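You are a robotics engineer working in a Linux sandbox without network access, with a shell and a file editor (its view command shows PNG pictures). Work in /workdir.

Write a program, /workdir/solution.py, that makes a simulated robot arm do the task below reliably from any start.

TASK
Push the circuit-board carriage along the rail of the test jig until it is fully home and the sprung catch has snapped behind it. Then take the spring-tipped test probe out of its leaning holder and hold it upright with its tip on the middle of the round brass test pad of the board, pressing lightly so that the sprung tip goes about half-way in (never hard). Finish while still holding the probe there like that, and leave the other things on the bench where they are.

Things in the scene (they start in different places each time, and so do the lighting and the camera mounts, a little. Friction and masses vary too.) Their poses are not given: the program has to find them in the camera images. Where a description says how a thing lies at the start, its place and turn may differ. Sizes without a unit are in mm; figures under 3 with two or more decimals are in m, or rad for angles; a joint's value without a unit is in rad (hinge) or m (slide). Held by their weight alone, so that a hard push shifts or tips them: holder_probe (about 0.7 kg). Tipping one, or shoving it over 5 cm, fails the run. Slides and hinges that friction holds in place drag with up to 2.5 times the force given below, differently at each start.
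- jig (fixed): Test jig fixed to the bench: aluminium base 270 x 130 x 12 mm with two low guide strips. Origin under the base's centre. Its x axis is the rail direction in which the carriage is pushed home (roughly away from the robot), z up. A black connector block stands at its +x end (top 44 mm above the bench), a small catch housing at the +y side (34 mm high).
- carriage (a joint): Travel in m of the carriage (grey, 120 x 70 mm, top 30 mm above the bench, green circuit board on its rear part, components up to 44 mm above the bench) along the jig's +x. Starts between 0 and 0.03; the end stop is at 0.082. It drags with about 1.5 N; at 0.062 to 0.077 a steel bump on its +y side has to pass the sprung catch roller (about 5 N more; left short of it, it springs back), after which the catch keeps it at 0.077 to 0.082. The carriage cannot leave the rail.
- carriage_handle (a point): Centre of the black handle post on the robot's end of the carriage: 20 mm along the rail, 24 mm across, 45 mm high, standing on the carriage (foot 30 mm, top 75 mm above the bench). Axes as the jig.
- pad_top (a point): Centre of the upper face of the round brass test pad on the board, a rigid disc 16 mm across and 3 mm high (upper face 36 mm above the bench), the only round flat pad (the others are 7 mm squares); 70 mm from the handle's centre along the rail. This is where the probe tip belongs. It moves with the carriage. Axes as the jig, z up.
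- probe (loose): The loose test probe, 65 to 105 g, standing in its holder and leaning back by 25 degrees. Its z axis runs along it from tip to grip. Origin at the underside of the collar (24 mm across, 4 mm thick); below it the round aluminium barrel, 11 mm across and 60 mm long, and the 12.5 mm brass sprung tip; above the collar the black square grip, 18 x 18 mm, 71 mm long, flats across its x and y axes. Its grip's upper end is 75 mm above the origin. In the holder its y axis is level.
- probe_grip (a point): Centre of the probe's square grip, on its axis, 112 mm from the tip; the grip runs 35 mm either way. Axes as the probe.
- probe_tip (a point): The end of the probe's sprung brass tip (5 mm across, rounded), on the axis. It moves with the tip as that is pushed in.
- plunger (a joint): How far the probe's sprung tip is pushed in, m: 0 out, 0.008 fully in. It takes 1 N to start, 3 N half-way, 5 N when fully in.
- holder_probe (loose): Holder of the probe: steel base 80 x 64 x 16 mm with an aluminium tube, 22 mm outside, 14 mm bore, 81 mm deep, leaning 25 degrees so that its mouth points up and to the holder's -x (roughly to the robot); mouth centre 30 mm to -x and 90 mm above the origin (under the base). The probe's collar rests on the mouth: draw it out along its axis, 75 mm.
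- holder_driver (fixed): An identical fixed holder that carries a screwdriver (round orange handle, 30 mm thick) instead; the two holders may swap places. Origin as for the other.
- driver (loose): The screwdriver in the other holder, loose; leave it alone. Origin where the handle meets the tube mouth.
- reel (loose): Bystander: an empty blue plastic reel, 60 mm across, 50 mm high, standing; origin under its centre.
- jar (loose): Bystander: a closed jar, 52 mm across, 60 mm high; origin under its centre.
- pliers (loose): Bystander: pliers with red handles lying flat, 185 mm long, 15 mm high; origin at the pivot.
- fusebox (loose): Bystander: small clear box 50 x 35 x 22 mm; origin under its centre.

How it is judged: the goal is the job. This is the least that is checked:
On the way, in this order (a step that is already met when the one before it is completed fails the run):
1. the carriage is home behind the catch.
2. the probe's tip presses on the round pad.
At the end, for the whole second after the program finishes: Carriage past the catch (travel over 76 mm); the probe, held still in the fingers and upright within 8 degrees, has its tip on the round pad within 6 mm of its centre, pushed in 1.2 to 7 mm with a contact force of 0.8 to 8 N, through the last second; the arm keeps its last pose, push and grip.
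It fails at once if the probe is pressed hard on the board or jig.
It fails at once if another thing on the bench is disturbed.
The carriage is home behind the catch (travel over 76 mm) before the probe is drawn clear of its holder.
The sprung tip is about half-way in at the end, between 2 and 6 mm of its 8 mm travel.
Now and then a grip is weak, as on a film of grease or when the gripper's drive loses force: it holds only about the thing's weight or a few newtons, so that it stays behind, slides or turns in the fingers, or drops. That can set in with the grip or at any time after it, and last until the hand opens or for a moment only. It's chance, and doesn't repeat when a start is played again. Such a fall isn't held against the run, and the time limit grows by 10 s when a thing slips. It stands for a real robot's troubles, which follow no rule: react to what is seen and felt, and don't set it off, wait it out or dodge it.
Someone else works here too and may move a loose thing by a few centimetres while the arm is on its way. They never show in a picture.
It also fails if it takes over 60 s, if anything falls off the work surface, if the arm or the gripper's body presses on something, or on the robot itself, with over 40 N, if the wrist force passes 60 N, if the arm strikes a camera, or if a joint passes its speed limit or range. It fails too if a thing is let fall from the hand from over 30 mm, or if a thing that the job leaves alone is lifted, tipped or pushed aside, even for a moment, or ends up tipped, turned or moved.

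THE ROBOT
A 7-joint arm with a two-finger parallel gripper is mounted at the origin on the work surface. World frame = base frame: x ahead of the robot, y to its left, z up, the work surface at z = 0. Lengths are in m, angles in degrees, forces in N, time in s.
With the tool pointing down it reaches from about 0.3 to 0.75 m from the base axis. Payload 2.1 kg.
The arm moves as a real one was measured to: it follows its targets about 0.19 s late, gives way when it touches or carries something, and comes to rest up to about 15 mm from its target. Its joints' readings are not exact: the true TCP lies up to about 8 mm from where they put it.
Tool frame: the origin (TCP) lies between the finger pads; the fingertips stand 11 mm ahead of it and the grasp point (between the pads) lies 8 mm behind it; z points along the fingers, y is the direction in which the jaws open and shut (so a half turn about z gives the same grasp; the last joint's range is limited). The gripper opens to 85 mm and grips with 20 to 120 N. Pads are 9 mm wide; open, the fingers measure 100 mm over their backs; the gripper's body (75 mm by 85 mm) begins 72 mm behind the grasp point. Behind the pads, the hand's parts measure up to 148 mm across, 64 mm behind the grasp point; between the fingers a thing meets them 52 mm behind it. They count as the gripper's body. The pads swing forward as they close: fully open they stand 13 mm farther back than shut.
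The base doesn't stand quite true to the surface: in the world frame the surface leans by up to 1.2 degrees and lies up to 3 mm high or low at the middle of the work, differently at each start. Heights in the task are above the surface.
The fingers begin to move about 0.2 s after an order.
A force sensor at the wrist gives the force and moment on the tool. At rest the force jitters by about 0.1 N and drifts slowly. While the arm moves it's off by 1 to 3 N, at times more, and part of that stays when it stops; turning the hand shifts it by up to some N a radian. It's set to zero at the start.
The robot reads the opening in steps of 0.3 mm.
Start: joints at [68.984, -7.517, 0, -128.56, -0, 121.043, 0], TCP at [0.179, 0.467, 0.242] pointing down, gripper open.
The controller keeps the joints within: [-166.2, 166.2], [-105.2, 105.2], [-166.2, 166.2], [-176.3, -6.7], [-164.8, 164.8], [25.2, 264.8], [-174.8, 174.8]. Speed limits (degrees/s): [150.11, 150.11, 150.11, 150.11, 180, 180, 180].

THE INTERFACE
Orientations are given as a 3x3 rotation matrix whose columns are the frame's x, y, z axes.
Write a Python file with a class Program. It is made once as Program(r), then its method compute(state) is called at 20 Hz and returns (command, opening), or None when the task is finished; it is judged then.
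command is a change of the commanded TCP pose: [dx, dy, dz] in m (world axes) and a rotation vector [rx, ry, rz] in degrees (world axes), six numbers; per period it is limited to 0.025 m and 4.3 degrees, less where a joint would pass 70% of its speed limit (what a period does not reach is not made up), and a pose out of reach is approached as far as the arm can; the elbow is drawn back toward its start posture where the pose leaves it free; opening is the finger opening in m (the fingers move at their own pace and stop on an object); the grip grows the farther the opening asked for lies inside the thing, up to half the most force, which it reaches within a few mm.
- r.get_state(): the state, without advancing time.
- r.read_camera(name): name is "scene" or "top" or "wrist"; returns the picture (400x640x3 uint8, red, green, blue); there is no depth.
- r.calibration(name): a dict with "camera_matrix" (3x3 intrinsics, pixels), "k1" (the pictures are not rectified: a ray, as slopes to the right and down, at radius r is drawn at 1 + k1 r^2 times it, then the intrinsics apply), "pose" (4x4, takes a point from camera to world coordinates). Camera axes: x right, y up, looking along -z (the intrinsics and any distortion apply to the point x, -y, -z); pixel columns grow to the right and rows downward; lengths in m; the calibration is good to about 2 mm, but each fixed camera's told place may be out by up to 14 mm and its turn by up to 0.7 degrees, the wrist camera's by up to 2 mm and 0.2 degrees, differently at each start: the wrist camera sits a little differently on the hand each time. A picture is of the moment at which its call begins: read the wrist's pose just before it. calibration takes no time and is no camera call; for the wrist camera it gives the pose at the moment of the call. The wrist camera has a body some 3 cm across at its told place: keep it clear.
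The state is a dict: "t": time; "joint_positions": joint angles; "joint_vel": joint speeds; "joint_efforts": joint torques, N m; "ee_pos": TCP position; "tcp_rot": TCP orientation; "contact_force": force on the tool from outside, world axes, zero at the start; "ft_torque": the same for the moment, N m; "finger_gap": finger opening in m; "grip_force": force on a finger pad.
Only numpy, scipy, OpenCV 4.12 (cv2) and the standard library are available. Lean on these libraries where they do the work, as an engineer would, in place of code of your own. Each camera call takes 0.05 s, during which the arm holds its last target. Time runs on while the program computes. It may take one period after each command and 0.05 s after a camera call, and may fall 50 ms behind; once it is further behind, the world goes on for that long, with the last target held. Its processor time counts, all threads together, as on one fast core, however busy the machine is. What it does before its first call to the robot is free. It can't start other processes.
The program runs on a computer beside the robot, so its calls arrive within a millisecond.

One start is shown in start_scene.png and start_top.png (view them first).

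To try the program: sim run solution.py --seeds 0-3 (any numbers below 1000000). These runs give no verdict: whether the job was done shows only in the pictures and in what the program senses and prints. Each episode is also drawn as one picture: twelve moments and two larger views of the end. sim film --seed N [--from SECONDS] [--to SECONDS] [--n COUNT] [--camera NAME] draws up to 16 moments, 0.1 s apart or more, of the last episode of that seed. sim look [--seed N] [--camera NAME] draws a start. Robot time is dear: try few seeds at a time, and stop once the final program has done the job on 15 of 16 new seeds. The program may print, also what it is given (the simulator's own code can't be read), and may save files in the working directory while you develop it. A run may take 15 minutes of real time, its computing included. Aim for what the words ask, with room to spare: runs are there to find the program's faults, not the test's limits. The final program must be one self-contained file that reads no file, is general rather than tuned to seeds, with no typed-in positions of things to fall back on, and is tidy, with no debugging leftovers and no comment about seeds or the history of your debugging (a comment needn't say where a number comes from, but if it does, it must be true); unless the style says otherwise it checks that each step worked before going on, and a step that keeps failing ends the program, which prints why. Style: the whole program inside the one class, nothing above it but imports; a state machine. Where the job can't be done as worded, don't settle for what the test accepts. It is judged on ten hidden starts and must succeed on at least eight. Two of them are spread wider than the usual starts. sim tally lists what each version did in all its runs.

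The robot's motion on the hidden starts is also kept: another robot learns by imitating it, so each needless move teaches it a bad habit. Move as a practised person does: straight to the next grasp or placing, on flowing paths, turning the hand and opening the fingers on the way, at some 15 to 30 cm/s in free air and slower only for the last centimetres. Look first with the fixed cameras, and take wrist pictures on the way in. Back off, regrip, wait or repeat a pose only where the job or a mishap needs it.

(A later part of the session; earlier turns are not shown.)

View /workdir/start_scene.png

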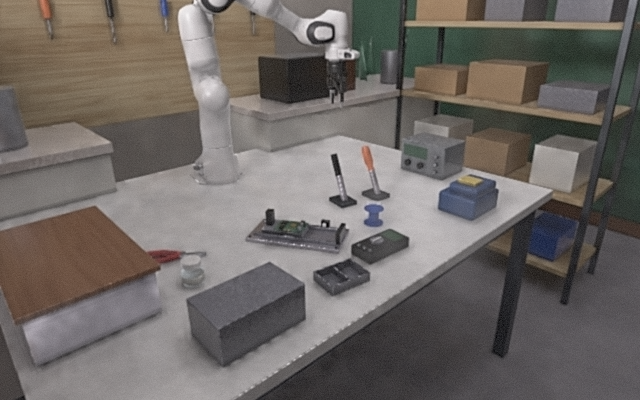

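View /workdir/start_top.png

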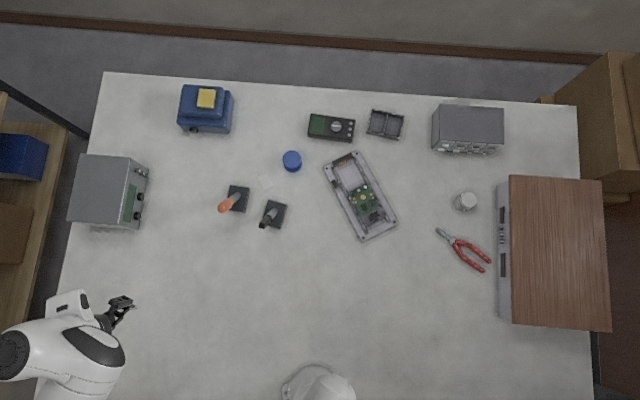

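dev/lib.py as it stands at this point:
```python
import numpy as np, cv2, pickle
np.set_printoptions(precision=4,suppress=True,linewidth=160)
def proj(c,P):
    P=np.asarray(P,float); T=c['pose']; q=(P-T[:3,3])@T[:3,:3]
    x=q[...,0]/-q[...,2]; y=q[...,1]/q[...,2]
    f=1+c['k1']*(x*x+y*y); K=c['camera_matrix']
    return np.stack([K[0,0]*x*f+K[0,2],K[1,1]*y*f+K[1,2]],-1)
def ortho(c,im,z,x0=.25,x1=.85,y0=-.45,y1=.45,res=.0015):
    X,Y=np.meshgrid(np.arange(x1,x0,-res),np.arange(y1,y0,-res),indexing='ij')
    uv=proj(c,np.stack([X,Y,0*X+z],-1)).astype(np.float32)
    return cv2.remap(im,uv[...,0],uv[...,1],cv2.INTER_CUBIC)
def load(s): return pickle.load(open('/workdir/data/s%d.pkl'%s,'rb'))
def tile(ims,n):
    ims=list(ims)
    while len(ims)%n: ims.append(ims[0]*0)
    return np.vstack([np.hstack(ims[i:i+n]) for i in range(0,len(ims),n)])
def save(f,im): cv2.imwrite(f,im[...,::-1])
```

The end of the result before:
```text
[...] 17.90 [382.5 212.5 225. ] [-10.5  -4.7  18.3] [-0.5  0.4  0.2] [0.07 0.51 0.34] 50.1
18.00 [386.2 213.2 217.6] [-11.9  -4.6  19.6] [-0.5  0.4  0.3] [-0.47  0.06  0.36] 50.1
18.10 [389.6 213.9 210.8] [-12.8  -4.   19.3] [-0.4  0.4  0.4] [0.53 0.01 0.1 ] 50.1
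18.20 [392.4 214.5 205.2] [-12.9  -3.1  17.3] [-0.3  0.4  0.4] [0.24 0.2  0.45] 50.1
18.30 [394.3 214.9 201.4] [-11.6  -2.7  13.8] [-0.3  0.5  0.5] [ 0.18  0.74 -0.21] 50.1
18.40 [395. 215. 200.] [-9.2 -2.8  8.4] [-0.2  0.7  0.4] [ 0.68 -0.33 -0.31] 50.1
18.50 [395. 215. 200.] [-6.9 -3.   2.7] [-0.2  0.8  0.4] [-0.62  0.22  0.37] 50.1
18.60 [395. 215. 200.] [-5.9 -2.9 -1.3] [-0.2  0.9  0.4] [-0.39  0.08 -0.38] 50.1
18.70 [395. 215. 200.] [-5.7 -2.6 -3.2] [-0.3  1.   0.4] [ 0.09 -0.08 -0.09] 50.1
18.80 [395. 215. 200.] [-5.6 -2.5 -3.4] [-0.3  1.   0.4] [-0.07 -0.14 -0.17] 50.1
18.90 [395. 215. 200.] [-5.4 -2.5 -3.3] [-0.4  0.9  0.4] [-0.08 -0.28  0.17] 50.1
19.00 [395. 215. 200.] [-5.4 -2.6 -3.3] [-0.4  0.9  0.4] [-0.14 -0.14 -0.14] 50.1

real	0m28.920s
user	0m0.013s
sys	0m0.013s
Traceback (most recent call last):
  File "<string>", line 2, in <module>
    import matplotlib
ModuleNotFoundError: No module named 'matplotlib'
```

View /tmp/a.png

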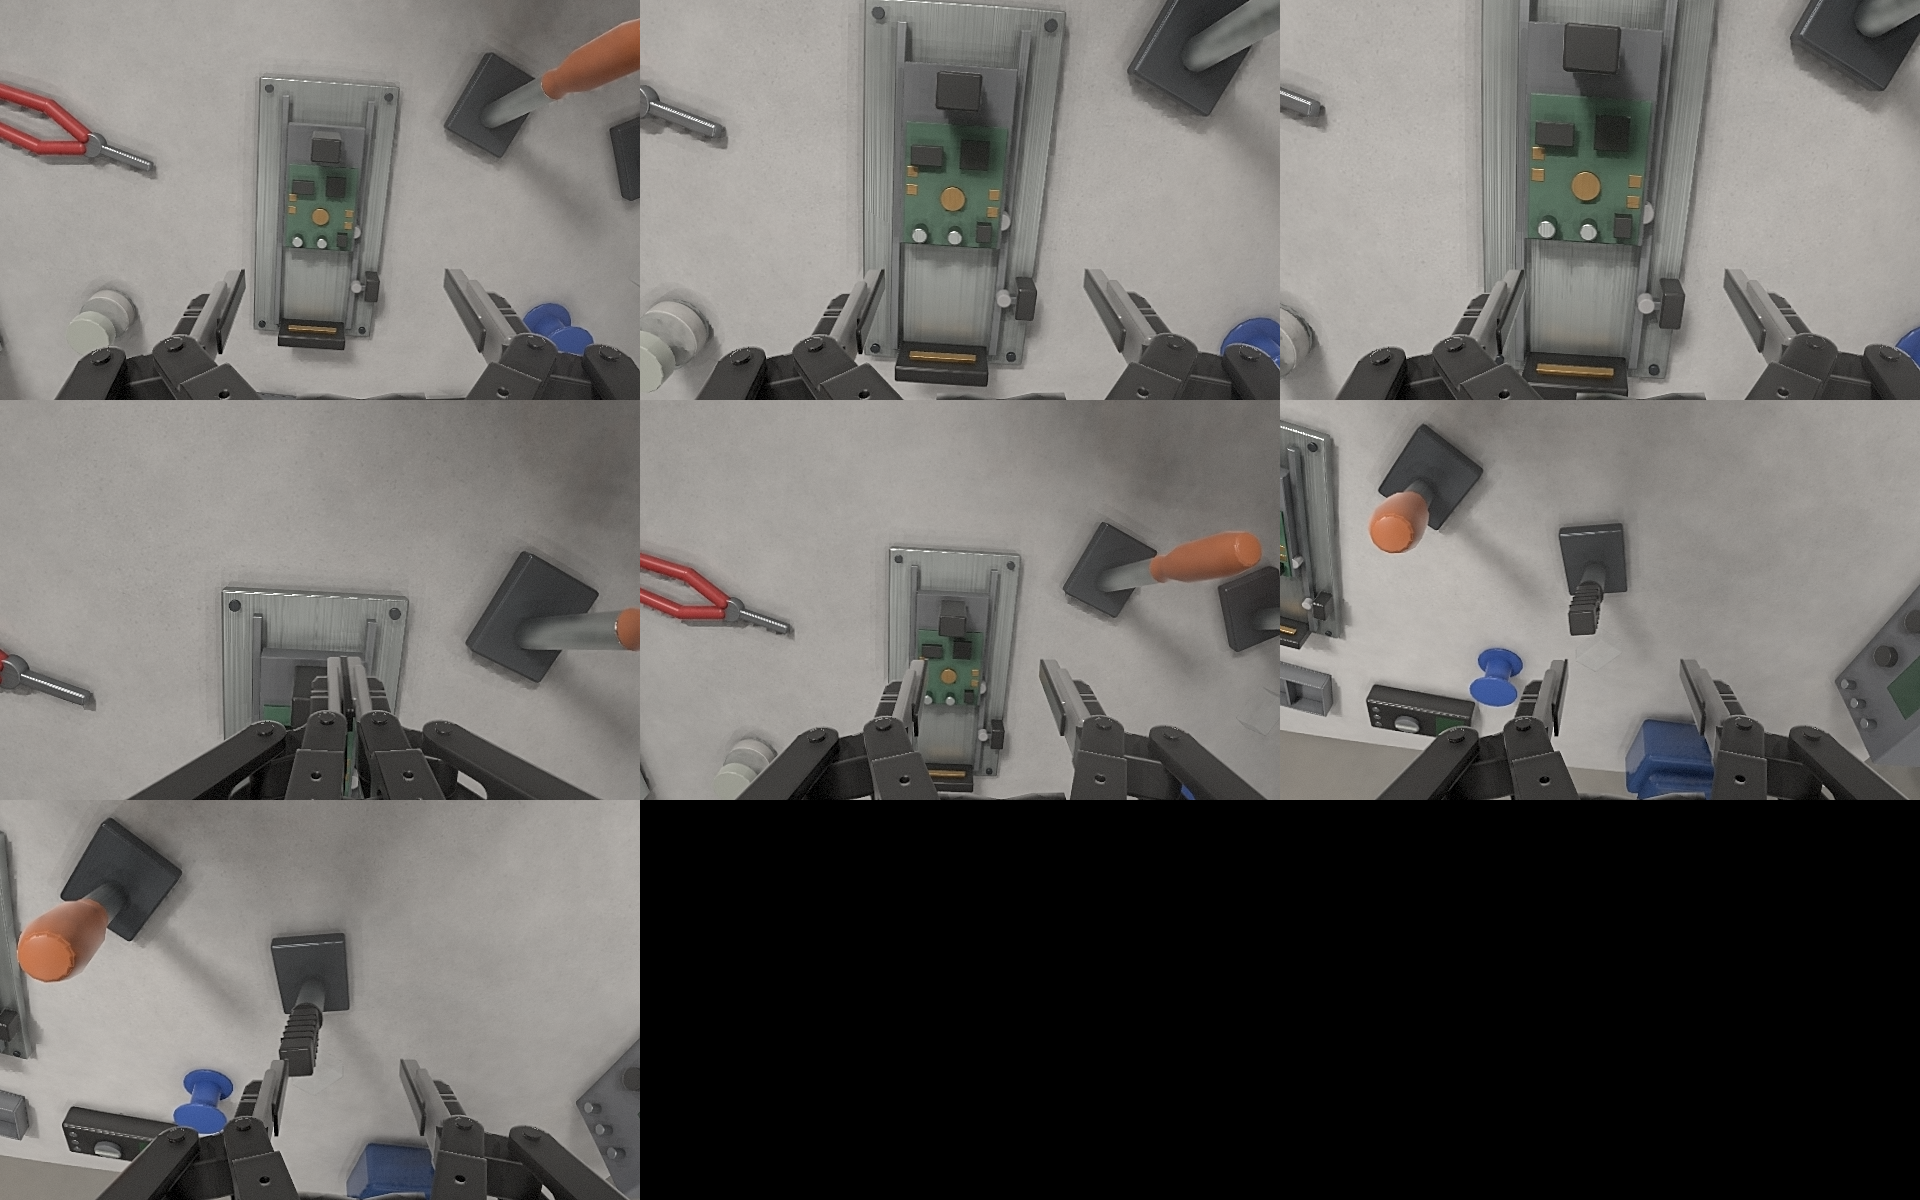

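```bash
cd /workdir/dev; python3 -c "
from lib import *
log,ims=pickle.load(open('../data/ex1.pkl','rb'))
def z(im,x,y,w,h,f): return cv2.resize(im[y:y+h,x:x+w],None,fx=f,fy=f,interpolation=cv2.INTER_CUBIC)
g=lambda im:(255*(im/255.)**.6).astype(np.uint8)
save('/tmp/a.png',np.hstack([z(ims[1][2],200,0,240,400,3),g(z(ims[6][2],250,110,120,200,6))]))
"
```

View /tmp/a.png

View /workdir/pics/film_25_1.png

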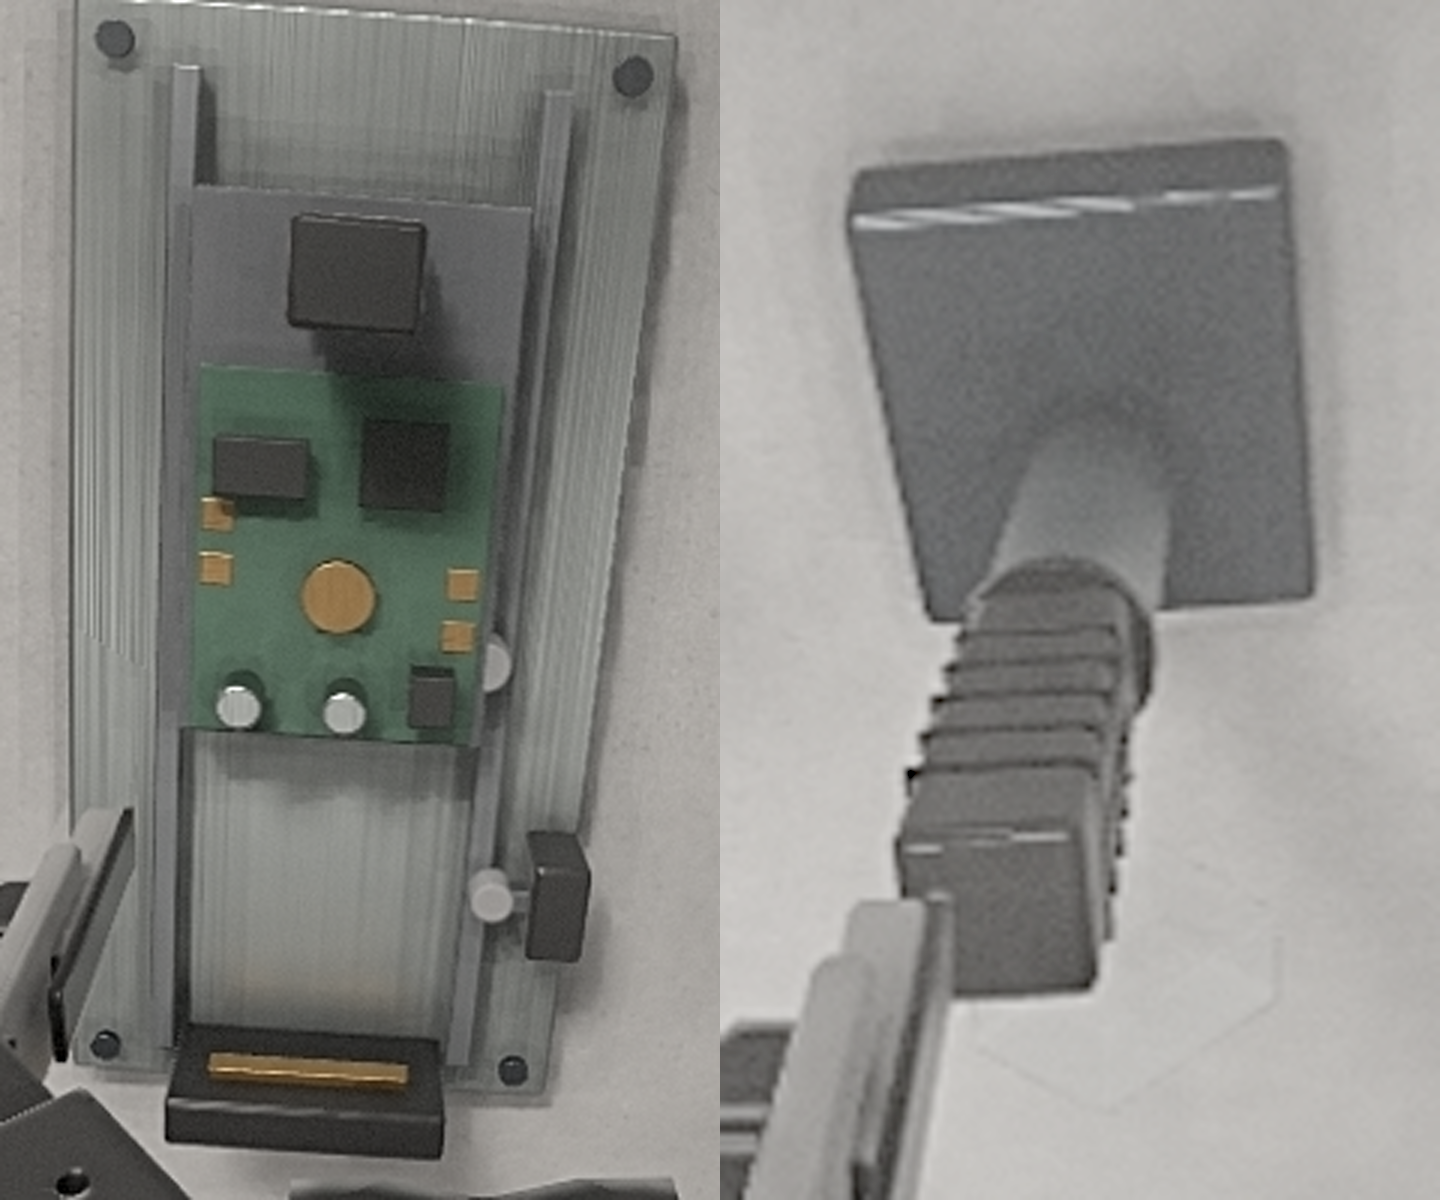

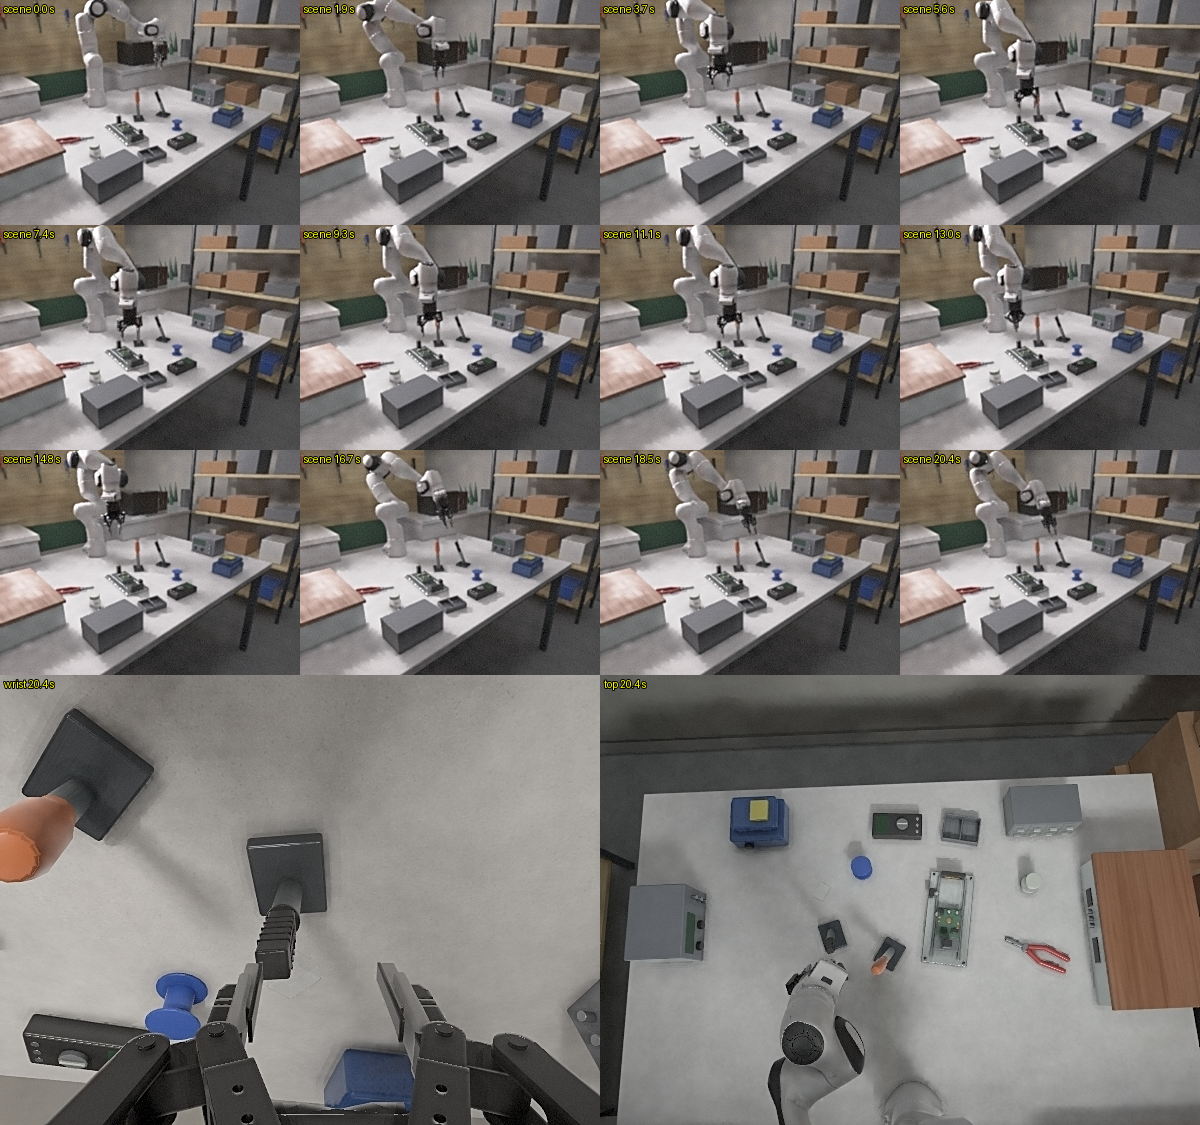

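```bash
cd /workdir/dev; ls . ../data | head -50; cat > meas.py <<'E'
from lib import *
log,ims=pickle.load(open('../data/ex1.pkl','rb'))
def ray(c,uv):
    K=c['camera_matrix']; d=(np.array(uv,float)-K[:2,2])/K[0,0]; s=d.copy()
    for _ in range(8): s=d/(1+c['k1']*(s@s))
    v=c['pose'][:3,:3]@[s[0],-s[1],-1]; return c['pose'][:3,3],v/np.linalg.norm(v)
def tri(rs):
    A=sum(np.eye(3)-np.outer(v,v) for o,v in rs); b=sum((np.eye(3)-np.outer(v,v))@o for o,v in rs); p=np.linalg.solve(A,b)
    return p,[round(1e3*np.linalg.norm(np.cross(p-o,v)),2) for o,v in rs]
rs=[]
for k in (0,1,2,4):
    st,c,im=ims[k]; f=cv2.GaussianBlur(im,(0,0),.7).astype(float); m=((f[...,0]-f[...,2])/(f.sum(2)+20)>.12)&(f[...,1]>.68*f[...,0])
    n,l,s,ce=cv2.connectedComponentsWithStats(m.astype(np.uint8)); ii=[i for i in range(1,n) if s[i,4]>12 and 240<ce[i,0]<380 and ce[i,1]<300]
    i=max(ii,key=lambda i:s[i,4]); rs.append(ray(c,ce[i]))
p,e=tri(rs);print(p,e)
z0=p[2]-.036
yaw=np.radians(-8.3); R=np.array([[np.cos(yaw),-np.sin(yaw),0],[np.sin(yaw),np.cos(yaw),0],[0,0,1]])
out=[]
for k,z in ((1,.0135),(2,.033),(1,.044)):
    X,Y=np.meshgrid(np.arange(.17,-.13,-.00025),np.arange(.075,-.075,-.00025),indexing='ij')
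    uv=proj(ims[k][1],np.stack([X,Y,0*X+z+z0],-1)@R.T+[p[0],p[1],0]).astype(np.float32)
    o=cv2.remap(ims[k][2],uv[...,0],uv[...,1],cv2.INTER_CUBIC); o[::40,::4]=(255,0,0); o[::4,20::40]=(255,0,0); out.append(o)
save('/tmp/a.png',np.hstack(out))
E
python3 meas.py
```

View /tmp/a.png

```text
.:
cap.py
ex1.py
lib.py

../data:
ex1.pkl
s0.pkl
s1.pkl
s10.pkl
s11.pkl
s12.pkl
s13.pkl
s14.pkl
s15.pkl
s16.pkl
s17.pkl
s18.pkl
s19.pkl
s2.pkl
s20.pkl
s21.pkl
s22.pkl
s23.pkl
s3.pkl
s4.pkl
s5.pkl
s6.pkl
s7.pkl
s8.pkl
s9.pkl
[ 0.508  -0.1286  0.0401] [np.float64(0.23), np.float64(0.36), np.float64(0.32), np.float64(0.44)]
```

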